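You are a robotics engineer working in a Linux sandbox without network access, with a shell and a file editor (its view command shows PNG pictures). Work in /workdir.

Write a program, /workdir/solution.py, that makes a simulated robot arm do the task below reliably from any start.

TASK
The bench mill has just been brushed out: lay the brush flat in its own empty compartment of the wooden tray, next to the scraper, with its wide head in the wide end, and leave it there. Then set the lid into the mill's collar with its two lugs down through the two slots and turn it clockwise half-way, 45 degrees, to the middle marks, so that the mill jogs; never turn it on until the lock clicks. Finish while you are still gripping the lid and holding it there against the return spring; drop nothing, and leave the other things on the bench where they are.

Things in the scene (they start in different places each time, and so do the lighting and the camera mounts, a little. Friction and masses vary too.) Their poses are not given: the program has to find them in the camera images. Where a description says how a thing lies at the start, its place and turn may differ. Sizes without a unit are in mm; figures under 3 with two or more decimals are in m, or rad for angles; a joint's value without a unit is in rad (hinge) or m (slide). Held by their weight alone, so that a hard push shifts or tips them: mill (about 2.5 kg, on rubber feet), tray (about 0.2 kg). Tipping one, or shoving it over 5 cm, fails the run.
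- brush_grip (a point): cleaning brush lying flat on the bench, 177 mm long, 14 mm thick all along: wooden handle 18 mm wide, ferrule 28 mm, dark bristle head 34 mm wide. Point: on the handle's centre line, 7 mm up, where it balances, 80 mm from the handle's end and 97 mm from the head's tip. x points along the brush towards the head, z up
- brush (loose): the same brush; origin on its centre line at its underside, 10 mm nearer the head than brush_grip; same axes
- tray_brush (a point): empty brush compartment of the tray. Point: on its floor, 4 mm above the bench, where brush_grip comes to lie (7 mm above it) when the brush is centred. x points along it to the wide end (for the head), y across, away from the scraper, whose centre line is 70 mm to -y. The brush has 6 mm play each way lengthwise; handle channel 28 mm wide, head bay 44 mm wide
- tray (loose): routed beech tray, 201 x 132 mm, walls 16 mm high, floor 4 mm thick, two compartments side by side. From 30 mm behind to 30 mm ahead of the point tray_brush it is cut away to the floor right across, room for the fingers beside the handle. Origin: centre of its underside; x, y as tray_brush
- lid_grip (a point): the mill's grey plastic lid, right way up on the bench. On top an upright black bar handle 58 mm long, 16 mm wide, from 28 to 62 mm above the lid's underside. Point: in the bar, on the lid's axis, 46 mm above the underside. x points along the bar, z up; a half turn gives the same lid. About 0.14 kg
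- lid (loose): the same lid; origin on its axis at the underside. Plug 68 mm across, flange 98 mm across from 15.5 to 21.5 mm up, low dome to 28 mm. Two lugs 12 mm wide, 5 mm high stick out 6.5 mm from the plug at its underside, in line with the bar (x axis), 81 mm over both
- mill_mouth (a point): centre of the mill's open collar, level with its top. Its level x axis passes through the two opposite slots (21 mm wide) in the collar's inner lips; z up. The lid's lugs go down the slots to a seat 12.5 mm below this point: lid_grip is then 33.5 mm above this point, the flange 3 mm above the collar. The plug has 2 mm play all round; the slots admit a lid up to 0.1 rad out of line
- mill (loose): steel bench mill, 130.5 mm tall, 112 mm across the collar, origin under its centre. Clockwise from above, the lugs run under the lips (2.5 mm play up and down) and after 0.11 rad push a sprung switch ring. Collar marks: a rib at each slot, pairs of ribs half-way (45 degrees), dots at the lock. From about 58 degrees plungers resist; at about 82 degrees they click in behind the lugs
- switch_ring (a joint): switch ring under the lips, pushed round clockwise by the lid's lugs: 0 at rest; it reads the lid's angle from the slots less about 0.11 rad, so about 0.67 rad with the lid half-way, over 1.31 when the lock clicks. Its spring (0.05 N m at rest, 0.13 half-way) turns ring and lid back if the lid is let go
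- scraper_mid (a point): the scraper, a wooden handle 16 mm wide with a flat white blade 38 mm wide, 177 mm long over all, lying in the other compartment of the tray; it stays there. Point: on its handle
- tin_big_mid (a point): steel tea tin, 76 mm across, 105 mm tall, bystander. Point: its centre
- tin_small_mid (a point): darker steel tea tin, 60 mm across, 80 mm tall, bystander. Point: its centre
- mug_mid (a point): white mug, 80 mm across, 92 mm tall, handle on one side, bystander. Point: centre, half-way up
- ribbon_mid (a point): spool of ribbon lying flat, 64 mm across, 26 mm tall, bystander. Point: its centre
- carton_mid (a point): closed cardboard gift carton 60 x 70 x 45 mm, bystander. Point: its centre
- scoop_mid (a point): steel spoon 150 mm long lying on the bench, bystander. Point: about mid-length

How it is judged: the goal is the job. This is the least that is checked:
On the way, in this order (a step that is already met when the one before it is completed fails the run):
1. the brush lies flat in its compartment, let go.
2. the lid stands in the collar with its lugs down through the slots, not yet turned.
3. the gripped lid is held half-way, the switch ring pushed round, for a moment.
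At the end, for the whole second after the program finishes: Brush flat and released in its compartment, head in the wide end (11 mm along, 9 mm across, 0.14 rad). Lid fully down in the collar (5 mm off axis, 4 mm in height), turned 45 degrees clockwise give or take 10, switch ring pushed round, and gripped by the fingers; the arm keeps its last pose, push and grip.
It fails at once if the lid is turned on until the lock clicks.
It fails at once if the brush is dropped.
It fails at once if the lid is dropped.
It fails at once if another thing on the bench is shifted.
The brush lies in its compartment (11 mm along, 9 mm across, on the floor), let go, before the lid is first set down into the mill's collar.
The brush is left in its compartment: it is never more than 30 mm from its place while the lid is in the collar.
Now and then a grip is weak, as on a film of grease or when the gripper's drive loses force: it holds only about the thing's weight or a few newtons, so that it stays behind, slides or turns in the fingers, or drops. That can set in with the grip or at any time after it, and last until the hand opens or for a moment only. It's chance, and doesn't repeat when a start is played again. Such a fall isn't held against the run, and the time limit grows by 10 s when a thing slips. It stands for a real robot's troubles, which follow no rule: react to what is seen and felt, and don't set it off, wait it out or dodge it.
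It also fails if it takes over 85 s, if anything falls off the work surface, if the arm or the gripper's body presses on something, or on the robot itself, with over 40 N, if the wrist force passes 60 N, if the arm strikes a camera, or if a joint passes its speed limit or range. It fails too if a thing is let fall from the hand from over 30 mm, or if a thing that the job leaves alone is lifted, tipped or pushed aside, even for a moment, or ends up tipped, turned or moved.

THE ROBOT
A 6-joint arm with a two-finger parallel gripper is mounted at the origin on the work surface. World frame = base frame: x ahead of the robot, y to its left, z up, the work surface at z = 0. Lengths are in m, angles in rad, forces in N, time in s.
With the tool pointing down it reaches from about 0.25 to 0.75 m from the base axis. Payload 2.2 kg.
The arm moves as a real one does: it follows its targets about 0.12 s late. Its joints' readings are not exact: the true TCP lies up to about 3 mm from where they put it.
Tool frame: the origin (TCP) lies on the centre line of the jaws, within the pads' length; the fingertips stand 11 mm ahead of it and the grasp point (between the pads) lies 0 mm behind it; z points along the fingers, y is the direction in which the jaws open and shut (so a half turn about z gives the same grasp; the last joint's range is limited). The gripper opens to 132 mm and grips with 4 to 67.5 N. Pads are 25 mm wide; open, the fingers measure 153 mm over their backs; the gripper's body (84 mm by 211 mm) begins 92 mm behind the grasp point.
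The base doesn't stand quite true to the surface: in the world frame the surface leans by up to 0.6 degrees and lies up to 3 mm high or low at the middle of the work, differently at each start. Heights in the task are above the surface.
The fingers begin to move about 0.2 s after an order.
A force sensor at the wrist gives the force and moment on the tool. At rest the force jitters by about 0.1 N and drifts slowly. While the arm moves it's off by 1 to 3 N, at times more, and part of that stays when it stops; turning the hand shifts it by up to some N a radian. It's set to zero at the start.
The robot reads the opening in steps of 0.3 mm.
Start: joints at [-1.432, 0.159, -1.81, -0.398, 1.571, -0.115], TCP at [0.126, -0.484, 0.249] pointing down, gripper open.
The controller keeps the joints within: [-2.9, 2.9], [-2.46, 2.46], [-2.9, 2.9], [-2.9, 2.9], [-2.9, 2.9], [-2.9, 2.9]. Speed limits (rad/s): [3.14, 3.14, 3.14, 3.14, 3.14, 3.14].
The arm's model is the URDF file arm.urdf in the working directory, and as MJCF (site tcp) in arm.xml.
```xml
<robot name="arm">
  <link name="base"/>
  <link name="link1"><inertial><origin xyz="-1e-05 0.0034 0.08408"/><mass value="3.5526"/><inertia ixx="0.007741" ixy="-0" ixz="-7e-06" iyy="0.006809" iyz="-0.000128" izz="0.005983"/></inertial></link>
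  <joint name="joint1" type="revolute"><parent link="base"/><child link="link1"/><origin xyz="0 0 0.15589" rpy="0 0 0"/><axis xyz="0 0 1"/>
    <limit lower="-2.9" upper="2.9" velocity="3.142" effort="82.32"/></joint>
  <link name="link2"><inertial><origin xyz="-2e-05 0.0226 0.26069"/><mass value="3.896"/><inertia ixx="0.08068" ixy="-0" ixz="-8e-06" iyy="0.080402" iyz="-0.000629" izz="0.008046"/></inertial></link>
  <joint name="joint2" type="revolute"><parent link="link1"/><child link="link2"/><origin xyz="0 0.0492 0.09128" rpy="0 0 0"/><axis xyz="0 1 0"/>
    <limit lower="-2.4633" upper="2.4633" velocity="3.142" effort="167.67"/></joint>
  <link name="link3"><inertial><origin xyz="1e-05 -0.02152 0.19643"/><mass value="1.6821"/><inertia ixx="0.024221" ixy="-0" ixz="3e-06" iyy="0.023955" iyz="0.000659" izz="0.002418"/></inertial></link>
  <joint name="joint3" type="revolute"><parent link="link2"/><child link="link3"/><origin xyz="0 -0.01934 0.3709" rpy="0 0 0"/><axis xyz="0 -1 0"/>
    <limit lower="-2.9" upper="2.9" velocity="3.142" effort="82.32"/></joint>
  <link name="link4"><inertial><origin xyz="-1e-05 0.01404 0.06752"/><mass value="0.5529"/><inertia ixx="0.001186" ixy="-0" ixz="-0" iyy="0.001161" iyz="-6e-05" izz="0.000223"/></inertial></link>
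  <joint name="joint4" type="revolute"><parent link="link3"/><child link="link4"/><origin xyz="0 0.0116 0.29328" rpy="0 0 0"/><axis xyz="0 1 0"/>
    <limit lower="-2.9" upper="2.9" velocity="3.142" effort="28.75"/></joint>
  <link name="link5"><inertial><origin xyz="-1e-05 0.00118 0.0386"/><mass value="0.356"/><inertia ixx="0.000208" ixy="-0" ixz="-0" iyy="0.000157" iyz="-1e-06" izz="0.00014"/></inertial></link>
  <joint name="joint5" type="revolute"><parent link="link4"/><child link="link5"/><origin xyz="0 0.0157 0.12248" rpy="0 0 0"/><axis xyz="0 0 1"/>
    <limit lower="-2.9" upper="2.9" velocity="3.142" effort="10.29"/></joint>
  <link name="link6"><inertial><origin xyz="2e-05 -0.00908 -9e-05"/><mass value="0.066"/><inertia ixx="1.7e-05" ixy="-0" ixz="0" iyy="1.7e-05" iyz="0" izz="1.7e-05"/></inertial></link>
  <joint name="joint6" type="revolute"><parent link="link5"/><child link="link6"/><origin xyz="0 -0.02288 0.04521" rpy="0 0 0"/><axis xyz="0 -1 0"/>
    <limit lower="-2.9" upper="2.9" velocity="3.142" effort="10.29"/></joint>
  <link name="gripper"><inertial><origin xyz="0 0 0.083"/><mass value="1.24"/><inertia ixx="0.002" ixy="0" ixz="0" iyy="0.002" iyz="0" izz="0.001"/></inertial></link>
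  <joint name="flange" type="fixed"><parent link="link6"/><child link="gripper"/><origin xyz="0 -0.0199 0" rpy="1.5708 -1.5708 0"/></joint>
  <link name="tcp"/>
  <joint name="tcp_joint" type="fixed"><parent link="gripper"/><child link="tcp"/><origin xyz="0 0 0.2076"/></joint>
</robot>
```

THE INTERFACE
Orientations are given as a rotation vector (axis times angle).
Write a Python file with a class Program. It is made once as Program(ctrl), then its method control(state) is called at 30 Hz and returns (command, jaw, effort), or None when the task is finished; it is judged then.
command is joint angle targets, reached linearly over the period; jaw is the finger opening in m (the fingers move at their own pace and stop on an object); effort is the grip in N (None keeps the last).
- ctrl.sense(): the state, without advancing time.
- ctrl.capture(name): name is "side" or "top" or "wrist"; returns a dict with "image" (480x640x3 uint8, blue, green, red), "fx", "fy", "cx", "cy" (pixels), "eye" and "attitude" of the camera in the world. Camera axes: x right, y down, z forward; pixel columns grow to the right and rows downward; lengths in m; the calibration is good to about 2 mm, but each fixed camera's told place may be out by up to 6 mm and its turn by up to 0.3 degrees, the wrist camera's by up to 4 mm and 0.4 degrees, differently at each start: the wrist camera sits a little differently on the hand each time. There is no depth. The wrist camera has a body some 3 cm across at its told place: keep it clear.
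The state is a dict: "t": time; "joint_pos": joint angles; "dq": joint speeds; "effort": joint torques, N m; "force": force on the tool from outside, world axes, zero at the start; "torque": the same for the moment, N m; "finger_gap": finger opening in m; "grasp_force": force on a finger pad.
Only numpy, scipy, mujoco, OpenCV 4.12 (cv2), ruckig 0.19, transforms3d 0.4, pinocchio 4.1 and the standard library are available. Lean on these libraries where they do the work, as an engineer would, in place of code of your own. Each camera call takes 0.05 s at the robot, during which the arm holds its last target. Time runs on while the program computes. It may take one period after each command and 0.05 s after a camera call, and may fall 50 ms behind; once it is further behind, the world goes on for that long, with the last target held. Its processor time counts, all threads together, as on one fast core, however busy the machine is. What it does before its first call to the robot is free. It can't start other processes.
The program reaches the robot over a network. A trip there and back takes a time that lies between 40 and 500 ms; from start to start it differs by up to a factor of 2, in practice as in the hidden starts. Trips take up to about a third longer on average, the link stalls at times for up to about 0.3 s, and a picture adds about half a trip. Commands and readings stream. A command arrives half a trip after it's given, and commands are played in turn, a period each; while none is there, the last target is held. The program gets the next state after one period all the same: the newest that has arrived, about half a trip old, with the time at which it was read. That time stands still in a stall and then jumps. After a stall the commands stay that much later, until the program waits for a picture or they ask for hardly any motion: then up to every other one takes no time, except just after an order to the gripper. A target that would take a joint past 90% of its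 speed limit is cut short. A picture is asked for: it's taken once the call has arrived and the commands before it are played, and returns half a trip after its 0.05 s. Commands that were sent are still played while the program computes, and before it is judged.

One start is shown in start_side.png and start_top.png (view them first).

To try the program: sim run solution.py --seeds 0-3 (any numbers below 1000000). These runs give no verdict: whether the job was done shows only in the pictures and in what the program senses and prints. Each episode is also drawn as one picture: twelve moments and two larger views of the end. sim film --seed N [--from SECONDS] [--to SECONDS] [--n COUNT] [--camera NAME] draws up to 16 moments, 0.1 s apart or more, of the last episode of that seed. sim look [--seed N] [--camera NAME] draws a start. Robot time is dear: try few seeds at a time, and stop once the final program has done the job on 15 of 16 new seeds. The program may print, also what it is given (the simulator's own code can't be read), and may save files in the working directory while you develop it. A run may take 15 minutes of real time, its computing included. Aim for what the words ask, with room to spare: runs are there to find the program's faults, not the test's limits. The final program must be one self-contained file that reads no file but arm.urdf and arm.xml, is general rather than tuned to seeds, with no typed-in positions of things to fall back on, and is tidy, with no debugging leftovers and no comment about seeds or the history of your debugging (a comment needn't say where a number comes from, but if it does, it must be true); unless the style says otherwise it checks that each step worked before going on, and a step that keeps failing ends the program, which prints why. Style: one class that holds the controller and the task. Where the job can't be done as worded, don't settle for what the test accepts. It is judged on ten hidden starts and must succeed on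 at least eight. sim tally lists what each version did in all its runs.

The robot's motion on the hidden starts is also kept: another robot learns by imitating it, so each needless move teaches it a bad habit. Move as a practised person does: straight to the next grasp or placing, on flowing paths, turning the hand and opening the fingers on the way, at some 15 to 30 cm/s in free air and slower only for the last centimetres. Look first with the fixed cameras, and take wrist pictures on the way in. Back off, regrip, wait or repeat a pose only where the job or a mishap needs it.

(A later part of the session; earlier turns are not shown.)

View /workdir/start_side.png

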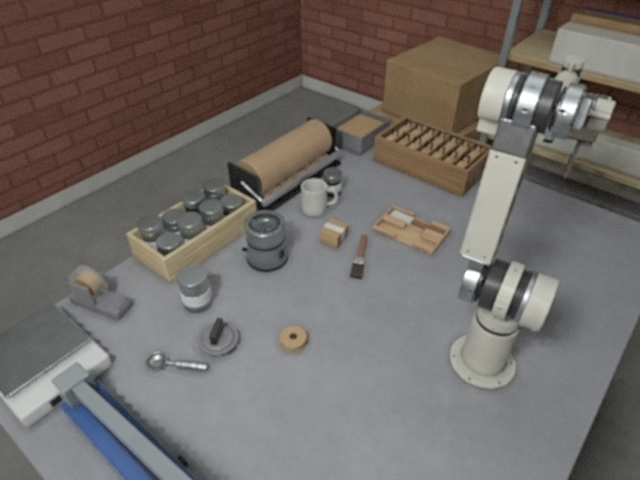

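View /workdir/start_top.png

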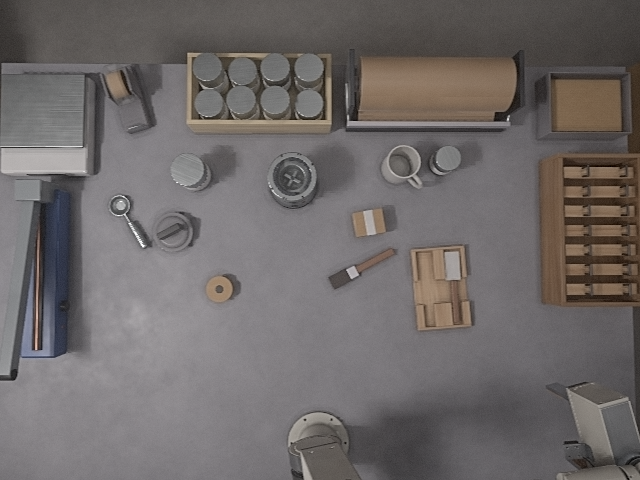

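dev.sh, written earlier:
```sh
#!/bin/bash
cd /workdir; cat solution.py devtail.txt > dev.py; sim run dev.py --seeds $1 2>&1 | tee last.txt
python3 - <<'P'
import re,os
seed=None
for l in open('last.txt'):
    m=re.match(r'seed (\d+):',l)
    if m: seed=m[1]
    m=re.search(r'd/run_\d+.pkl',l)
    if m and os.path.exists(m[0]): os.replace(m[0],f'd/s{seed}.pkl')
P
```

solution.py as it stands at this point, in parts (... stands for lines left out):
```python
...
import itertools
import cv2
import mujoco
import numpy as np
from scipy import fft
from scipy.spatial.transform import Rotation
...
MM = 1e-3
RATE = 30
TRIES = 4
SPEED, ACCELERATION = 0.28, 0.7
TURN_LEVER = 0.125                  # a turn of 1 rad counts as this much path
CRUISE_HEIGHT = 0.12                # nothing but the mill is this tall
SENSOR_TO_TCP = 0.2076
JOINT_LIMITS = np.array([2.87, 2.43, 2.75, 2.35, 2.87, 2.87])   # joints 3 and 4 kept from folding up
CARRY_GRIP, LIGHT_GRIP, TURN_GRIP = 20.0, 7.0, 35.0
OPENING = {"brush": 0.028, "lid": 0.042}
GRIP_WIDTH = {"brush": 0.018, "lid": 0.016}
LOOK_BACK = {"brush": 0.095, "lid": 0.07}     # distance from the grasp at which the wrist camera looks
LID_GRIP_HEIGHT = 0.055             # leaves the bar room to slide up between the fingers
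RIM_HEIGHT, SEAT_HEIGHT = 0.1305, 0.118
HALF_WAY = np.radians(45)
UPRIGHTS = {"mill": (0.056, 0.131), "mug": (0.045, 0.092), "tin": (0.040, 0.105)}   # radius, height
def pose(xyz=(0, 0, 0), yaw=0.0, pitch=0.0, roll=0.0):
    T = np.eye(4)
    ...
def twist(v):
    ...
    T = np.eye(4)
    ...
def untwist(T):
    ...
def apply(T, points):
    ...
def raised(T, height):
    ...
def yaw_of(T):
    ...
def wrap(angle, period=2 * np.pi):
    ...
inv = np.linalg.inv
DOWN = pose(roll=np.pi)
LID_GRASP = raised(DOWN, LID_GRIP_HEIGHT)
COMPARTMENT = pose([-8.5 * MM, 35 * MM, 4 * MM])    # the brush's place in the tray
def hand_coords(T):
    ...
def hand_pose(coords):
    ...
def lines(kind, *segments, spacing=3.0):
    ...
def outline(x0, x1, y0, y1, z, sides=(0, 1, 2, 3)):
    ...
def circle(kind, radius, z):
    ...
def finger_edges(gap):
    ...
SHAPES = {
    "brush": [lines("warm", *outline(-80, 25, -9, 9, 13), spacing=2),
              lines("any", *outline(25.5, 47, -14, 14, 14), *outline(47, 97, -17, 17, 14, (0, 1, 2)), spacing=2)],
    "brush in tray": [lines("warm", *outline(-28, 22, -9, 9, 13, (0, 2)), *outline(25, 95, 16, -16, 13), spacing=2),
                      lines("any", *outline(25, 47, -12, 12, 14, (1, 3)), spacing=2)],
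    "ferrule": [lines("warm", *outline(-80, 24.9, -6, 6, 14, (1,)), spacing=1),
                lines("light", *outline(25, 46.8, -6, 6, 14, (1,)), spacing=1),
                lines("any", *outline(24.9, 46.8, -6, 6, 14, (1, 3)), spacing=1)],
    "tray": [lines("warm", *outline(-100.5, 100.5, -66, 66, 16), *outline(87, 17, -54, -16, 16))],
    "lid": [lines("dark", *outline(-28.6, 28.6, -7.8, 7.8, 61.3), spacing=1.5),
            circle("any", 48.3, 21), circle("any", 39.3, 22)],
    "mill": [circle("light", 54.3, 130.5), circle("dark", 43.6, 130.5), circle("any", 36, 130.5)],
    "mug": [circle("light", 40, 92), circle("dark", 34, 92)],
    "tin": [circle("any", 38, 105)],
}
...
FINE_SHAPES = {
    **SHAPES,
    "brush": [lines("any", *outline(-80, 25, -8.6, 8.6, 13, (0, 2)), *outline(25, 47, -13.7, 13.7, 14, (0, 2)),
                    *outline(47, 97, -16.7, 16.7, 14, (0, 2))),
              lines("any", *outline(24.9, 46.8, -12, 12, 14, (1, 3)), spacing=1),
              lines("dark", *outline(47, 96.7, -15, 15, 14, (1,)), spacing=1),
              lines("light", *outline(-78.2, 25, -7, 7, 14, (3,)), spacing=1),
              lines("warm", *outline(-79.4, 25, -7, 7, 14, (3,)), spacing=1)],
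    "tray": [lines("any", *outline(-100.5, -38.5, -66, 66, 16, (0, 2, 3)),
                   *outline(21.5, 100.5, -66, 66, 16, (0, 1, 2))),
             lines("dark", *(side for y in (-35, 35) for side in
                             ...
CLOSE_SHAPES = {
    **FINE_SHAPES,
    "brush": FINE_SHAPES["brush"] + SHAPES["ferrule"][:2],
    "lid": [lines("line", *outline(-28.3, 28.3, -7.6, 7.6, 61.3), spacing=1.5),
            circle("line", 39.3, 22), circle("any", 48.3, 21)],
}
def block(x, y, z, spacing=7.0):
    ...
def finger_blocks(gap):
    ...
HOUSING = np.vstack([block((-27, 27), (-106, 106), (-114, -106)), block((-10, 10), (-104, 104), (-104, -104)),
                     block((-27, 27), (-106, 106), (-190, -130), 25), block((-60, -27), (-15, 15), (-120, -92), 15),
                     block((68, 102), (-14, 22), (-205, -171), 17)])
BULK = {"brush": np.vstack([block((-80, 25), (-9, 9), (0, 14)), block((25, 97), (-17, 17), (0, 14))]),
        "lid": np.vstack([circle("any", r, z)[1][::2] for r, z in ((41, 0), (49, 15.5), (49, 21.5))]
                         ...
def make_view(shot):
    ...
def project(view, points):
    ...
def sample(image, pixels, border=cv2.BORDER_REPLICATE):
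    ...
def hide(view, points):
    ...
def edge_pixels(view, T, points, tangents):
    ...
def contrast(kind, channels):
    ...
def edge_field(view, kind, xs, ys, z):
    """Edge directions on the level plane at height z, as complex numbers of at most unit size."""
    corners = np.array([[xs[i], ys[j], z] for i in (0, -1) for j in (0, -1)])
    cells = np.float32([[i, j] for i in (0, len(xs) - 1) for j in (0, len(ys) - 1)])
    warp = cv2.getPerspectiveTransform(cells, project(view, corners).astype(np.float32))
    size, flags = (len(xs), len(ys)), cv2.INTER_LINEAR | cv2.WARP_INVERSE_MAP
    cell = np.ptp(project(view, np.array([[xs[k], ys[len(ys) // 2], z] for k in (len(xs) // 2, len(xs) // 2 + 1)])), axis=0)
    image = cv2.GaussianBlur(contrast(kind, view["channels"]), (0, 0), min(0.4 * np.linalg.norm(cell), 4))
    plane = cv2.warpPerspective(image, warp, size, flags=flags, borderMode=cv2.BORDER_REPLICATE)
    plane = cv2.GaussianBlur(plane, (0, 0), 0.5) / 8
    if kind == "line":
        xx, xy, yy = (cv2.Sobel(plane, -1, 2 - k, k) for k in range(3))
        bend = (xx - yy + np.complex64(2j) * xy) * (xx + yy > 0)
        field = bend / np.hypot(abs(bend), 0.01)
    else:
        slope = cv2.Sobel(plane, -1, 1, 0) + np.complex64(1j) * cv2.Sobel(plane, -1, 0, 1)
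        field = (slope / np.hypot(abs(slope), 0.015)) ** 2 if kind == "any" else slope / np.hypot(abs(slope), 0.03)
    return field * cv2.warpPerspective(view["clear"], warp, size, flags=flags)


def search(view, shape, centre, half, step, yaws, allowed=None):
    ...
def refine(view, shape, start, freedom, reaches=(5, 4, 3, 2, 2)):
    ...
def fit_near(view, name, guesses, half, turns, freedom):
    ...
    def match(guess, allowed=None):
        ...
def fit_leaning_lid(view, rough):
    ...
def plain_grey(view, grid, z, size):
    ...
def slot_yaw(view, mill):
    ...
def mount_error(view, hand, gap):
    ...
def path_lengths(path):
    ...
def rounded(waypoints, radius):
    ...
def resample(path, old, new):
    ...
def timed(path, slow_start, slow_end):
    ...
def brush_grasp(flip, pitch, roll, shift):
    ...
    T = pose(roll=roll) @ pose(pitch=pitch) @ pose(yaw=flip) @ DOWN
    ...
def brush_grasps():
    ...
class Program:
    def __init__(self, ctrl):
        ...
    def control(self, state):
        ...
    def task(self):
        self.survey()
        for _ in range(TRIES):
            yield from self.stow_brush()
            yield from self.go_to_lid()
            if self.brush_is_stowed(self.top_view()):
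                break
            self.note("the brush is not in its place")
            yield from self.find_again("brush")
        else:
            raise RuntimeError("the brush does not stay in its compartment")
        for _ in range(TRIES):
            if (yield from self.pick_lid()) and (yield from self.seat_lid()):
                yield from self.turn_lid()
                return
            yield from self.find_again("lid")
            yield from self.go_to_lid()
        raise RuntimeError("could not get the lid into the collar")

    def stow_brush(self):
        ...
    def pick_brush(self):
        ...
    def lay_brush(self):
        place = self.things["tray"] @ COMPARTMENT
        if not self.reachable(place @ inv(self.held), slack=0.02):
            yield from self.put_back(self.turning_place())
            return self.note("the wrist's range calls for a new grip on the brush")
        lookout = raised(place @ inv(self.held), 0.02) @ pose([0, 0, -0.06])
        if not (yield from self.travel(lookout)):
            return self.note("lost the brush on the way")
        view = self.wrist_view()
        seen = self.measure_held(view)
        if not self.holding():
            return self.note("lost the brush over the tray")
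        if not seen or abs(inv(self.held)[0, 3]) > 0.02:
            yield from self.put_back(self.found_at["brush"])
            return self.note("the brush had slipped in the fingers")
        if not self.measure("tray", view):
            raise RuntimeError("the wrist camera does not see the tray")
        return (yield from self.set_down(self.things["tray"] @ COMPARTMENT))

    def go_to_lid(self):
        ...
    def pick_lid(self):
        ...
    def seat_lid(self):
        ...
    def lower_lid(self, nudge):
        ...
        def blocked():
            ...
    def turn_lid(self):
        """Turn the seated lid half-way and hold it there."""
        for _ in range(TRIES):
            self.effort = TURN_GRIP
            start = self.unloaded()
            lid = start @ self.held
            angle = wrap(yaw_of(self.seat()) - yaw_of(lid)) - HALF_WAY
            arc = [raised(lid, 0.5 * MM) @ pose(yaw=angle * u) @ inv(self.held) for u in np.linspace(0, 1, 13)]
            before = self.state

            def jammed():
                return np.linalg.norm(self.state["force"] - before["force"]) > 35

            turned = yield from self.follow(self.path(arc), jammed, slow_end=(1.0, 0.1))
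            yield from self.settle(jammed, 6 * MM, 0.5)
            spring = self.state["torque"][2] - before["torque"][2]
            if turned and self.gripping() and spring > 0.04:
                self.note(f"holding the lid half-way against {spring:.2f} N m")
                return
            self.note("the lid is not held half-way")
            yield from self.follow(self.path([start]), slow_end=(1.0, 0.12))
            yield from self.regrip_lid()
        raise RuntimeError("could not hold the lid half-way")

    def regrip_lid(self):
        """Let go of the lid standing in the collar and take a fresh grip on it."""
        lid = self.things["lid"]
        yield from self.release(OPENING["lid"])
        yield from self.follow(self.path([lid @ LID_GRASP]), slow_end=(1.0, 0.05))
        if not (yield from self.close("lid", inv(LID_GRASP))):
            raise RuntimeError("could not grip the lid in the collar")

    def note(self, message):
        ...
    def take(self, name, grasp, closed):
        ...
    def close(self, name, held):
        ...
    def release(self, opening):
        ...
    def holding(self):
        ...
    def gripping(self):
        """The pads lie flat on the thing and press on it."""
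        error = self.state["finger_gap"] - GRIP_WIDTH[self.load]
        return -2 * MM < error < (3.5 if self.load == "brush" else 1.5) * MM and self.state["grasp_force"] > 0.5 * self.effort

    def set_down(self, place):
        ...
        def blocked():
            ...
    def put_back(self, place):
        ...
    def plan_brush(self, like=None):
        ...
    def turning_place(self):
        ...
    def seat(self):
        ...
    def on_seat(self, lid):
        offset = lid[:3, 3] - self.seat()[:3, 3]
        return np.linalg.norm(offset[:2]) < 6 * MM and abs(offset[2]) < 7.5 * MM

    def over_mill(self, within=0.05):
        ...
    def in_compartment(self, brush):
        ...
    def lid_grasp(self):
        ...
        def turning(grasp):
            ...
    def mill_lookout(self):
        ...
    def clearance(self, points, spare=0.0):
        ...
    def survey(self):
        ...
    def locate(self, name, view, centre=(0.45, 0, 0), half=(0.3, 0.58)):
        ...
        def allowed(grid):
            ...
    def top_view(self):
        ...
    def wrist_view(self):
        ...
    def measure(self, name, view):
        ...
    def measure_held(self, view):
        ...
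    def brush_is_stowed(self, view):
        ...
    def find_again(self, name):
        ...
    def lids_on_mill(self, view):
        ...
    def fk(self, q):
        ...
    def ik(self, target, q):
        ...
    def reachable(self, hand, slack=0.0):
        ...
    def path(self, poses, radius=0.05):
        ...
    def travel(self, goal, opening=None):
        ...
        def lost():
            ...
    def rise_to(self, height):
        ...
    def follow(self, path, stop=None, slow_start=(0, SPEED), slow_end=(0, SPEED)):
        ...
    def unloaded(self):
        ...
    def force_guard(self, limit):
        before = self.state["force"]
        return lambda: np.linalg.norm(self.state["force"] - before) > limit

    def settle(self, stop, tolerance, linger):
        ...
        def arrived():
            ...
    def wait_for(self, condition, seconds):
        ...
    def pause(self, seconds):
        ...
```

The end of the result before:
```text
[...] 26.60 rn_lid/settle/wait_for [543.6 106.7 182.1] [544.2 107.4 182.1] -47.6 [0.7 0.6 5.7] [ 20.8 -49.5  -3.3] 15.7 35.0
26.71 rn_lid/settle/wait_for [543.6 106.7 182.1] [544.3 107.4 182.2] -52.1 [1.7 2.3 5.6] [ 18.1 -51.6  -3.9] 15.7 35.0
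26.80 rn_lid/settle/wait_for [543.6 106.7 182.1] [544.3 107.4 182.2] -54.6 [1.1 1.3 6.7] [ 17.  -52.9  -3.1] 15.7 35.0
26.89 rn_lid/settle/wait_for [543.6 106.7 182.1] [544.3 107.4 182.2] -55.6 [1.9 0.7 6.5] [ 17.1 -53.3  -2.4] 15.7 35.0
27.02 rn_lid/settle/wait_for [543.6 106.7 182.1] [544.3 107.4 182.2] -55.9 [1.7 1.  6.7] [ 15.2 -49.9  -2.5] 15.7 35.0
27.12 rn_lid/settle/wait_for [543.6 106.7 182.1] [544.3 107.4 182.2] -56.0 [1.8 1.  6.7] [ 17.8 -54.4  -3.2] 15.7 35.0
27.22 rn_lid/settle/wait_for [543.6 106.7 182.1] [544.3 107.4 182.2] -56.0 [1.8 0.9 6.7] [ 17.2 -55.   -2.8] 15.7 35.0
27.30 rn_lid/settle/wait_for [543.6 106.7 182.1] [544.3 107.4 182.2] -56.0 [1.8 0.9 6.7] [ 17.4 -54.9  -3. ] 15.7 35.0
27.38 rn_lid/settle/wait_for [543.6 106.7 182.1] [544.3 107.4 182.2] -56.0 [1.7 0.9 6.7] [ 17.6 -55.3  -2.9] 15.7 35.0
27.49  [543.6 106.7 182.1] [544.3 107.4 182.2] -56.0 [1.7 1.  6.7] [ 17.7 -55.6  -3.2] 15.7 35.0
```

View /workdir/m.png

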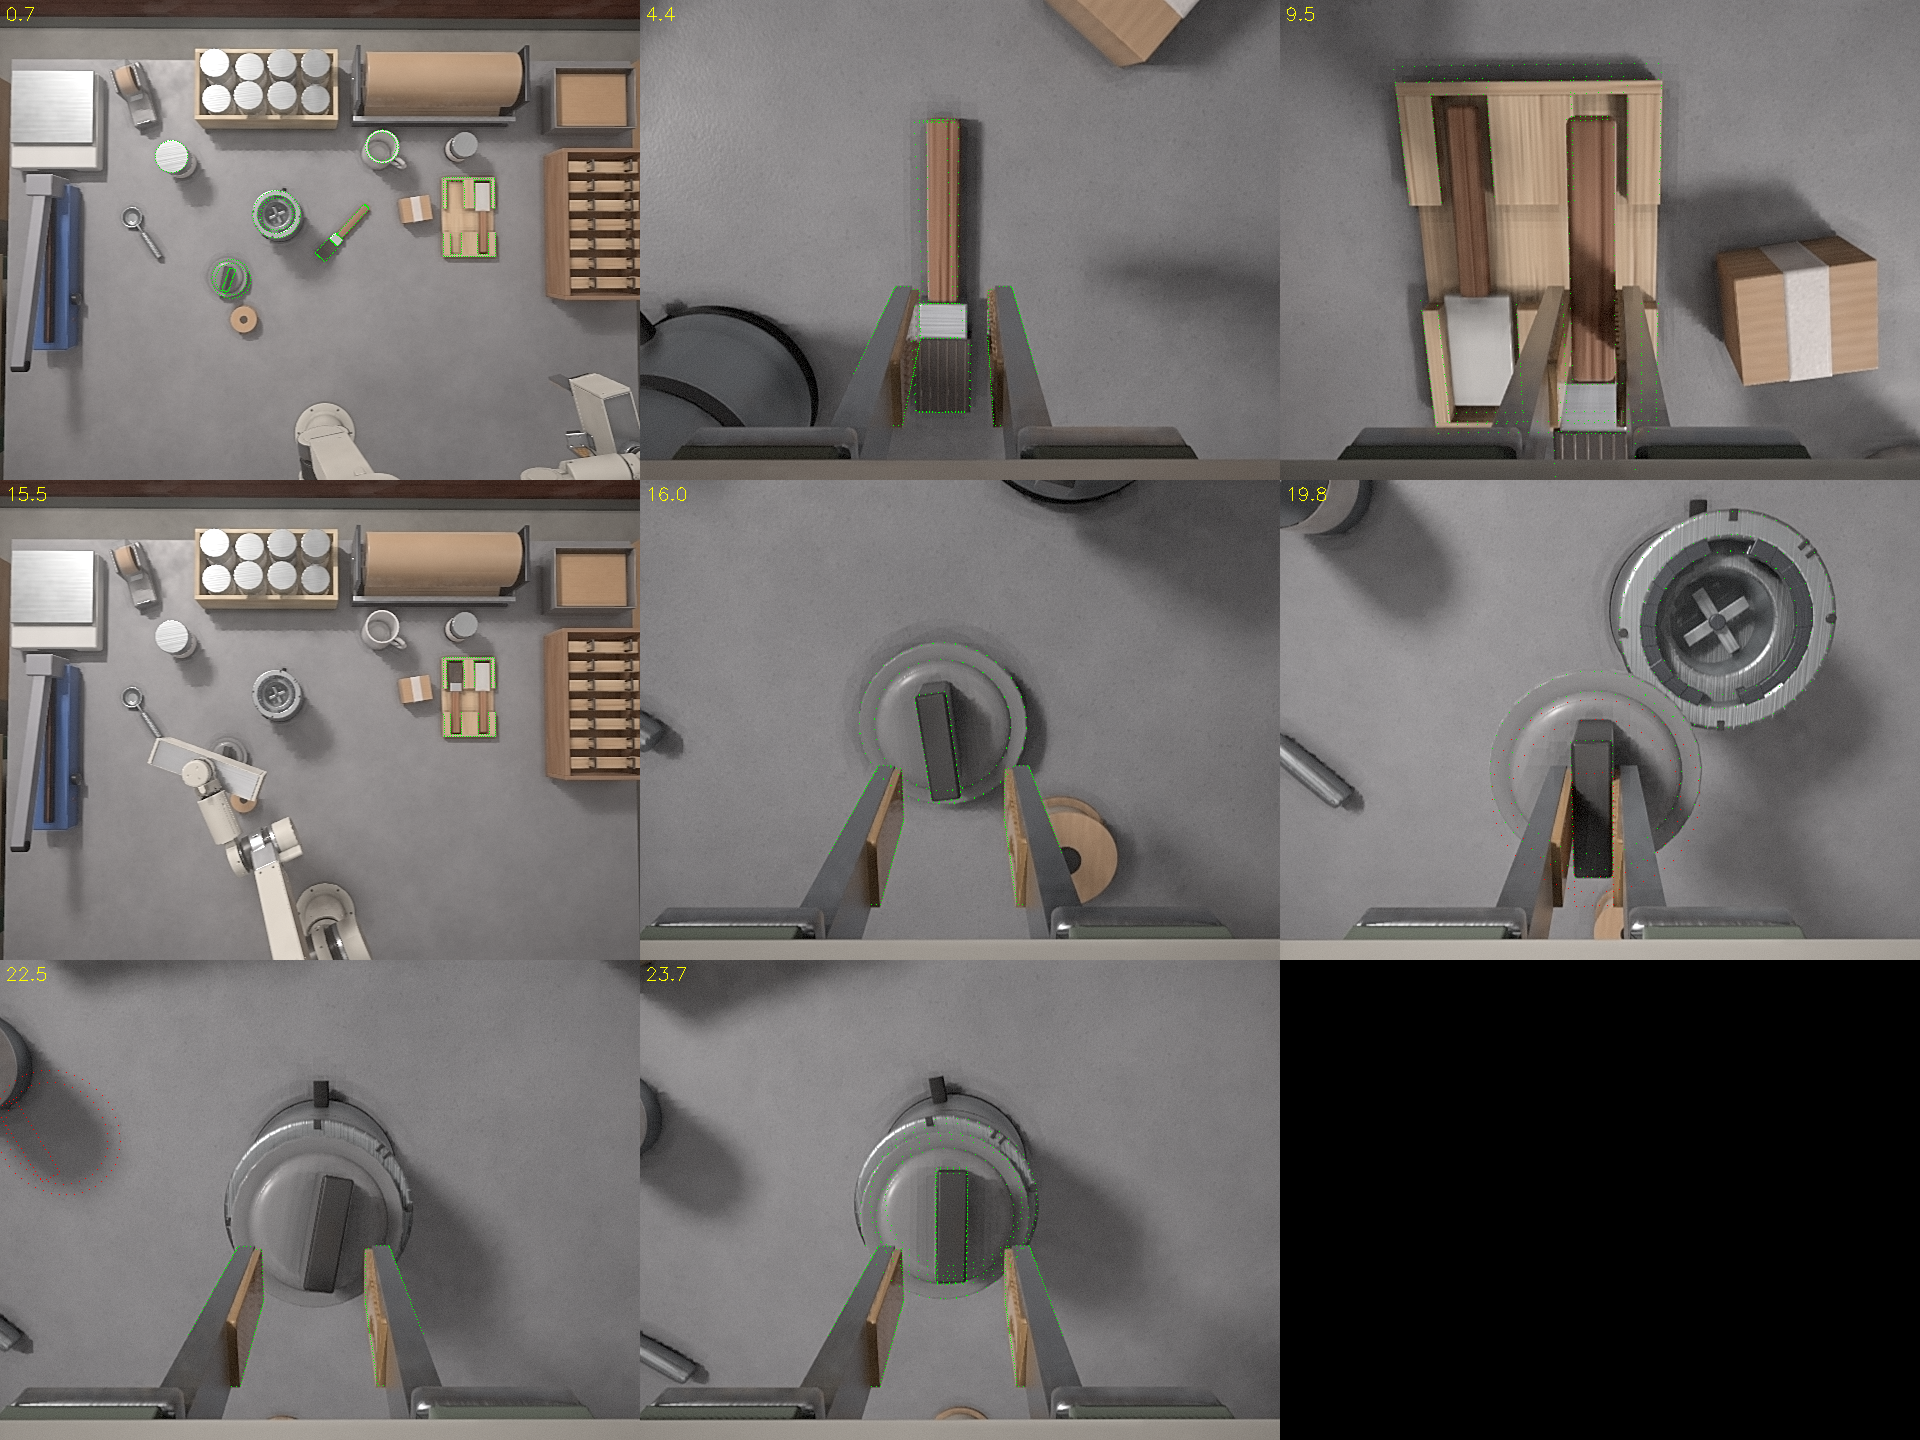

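```bash
cd /workdir && python3 - <<'P'
s=open('solution.py').read()
def rep(a,b):
    global s
    assert s.count(a)==1,a
    s=s.replace(a,b)
rep("abs(offset[2]) < 7.5 * MM","abs(offset[2]) < 7.5 * MM and lid[2, 2] > np.cos(0.07)")
rep('''            if (yield from self.pick_lid()) and (yield from self.seat_lid()):
                yield from self.turn_lid()
                return
''','''            if (yield from self.pick_lid()) and (yield from self.seat_lid()) and (yield from self.turn_lid()):
                return
''')
rep('raise RuntimeError("could not get the lid into the collar")','raise RuntimeError("could not seat the lid and turn it")')
a=s.index("            before = self.state\n\n            def jammed");b=s.index("    def regrip_lid")
s=s[:a]+'''            strained, torques = self.force_guard(35), []

            def jammed():
                torques.append(self.state["torque"][2])
                return strained()

            turned = yield from self.follow(self.path(arc), jammed, slow_end=(1.0, 0.1))
            yield from self.settle(jammed, 6 * MM, 0.5)
            spring, firm = np.median(torques[-9:]) - np.median(torques[:9]), self.gripping()
            if turned and firm and spring > 0.06:
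                self.note(f"holding the lid half-way against {spring:.2f} N m")
                return True
            yield from self.follow(self.path([start]), slow_end=(1.0, 0.12))
            if firm:
                yield from self.release(OPENING["lid"])
                return self.note("the lugs did not push the switch ring round")
            self.note("the grip gave way in the turn")
            yield from self.regrip_lid()
        raise RuntimeError("could not hold the lid half-way")

'''+s[b:]
rep("self.reachable(place @ inv(self.held), slack=0.02)","self.reachable(place @ inv(self.held), slack=0.02)")
rep('''        return -2 * MM < error < (3.5 if self.load == "brush" else 1.5) * MM and self.state["grasp_force"] > 0.5 * self.effort
''','''        flat = -2 * MM < error < (3.5 if self.load == "brush" else 1.5) * MM
        return flat and self.state["grasp_force"] > 0.5 * self.effort
''')
rep('''    cell = np.ptp(project(view, np.array([[xs[k], ys[len(ys) // 2], z] for k in (len(xs) // 2, len(xs) // 2 + 1)])), axis=0)
''','''    middle = np.array([xs.mean(), ys.mean(), z])
    cell = project(view, middle + [xs[1] - xs[0], 0, 0]) - project(view, middle)
''')
open('solution.py','w').write(s)
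P
awk 'length>120{print FILENAME": "FNR": "length}' solution.py; python3 -m pyflakes solution.py 2>&1 | head; ./dev.sh 63 "('lower_lid',11,7),"; python3 rep.py 63;  ./dev.sh 65 "('turn_lid/follow',20,45),"; python3 rep.py 65
```

```text
seed 63: ran (42.44 s, 0.94 s of it while the program computed)
  peaks (forces smoothed over 0.04 s; joint_speed as a share of its limit): {'wrist_N': 31.22, 'joint_speed': 0.44}
  printed:
    21.0 s: lost the lid over the collar
    40.9 s: holding the lid half-way against 0.16 N m
    d/run_4577692.pkl
seed 63 drawn, picture: /workdir/pics/film_26_63.png
1 run
== seed 63 mount [array([-0.4, -3. ,  0.5]), array([-0.1, -2.9,  0.1]), array([-0.3, -2.9,  1.1]), array([ 0.1, -2.8, -0.5]), array([ 0. , -2.8, -0.3])] top [5.2 8.3 3.4] [(526, 'lost the lid over the collar')]
    brush2 z3.4 f0.88 | brush2 z2.2 f0.70 | brush3 z0.1 f0.72 x0.1 y0.0 | tray3 z1.8 f0.93 | tray3 z1.5 f0.79 | tray4 z1.8 f0.89 | lid5 z4.7 f0.83 | lid5 z4.7 f0.83 | lid6 z-2.5 f0.72 x-0.8 y-0.4 | lid6 z-3.0 f0.66 x-2.0 y0.2 | mill6 z3.0 f0.79 | mill6 z2.9 f0.80 | lid7 z1.8 f0.24 | lid8 z1.8 f0.44 | lid9 z1.8 f0.43 | lid10 z127.5 f0.57 | lid10 z135.5 f0.52 | lid10 z130.0 f0.62 | lid10 z135.2 f0.55 | lid11 z-9.7 f0.78 x-1.7 y-1.9 | lid11 z-8.7 f0.41 x-2.9 y-1.2 | mill11 z2.5 f0.80 | mill11 z2.6 f0.82 | stow [0.8] | top [('tray', 0.9), ('mill', 0.85), ('mug', 0.96), ('brush', 0.77), ('lid', 0.66), ('tin', 0.97)]
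    pick_brush/travel 4.0s F[-3  1 -2] | pick_brush/take 2.2s F[-1  0 -3] | lay_brush/travel 2.8s F[-1 -4 -2] gap17.8-17.8 | lay_brush/set_down 2.2s F[-2  0  5] | go_to_lid/travel 3.7s F[-1 -3 -1] | pick_lid/take 2.6s F[ 1 -2  2] | seat_lid/travel 1.7s F[-3  2 -3] | seat_lid/lower_lid 1.7s F[-1  2  6] dev1.9 touch+11.2 | find_again/rise_to 0.6s F[-8 -5 24] | find_again 0.3s F[0 3 4] | find_again/travel 4.4s F[ 3  0 -1] | go_to_lid/travel 3.9s F[5 1 0] | pick_lid/take 2.2s F[-2 -2 -2] | seat_lid/rise_to 0.6s F[2 0 6] | seat_lid/travel 1.0s F[-4  1  3] | seat_lid/lower_lid 2.8s F[-5 -3 13] dev1.5 touch+3.4 | seat_lid/regrip_lid 1.6s F[  5   2 -12] | turn_lid 2.1s F[-2 -3  1] |  0.0s F[0 0 0]
seed 65: ran (30.7 s, 0.53 s of it while the program computed)
  peaks (forces smoothed over 0.04 s; joint_speed as a share of its limit): {'wrist_N': 10.04, 'joint_speed': 0.69}
  printed:
    25.3 s: the grip gave way in the turn
    29.1 s: holding the lid half-way against 0.17 N m
    d/run_4442667.pkl
seed 65 drawn, picture: /workdir/pics/film_27_65.png
1 run
== seed 65 mount [array([-0.6, -2.6, -2.7]), array([-0.2, -2.6, -3.1]), array([-0.5, -2.7, -1.7])] top [-3.6 -3.1  0.3] [(652, 'the grip gave way in the turn')]
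    brush2 z0.3 f0.91 | brush2 z0.2 f0.92 | brush3 z0.4 f0.85 x0.1 y-0.0 | tray3 z-2.1 f0.85 | tray3 z-2.1 f0.83 | tray4 z-2.1 f1.00 | lid5 z-1.4 f0.81 | lid5 z-1.3 f0.87 | lid6 z0.1 f0.88 x-0.0 y-0.1 | lid6 z-0.0 f0.88 x-0.0 y-0.1 | mill6 z-1.8 f0.68 | mill6 z1.0 f0.49 | stow [0.63] | top [('tray', 0.92), ('mill', 0.86), ('mug', 0.94), ('brush', 0.78), ('lid', 0.75), ('tin', 0.96)]
    pick_brush/travel 3.9s F[-1 -3  0] | pick_brush/take 2.3s F[ 0 -3  1] | lay_brush/travel 2.4s F[0 4 1] gap17.8-17.8 | lay_brush/set_down 2.3s F[-1  1  9] | go_to_lid/travel 2.9s F[-3  0 -1] | pick_lid/take 2.5s F[-1 -2  0] | seat_lid/travel 2.5s F[ 1 -3 -2] | seat_lid/lower_lid 2.9s F[-2  1 10] dev1.6 touch+3.4 | turn_lid 3.3s F[  2   1 -11] | turn_lid/regrip_lid 1.5s F[3 0 1] | turn_lid 2.2s F[ 5 -3 -1] |  0.0s F[0 0 0]
```

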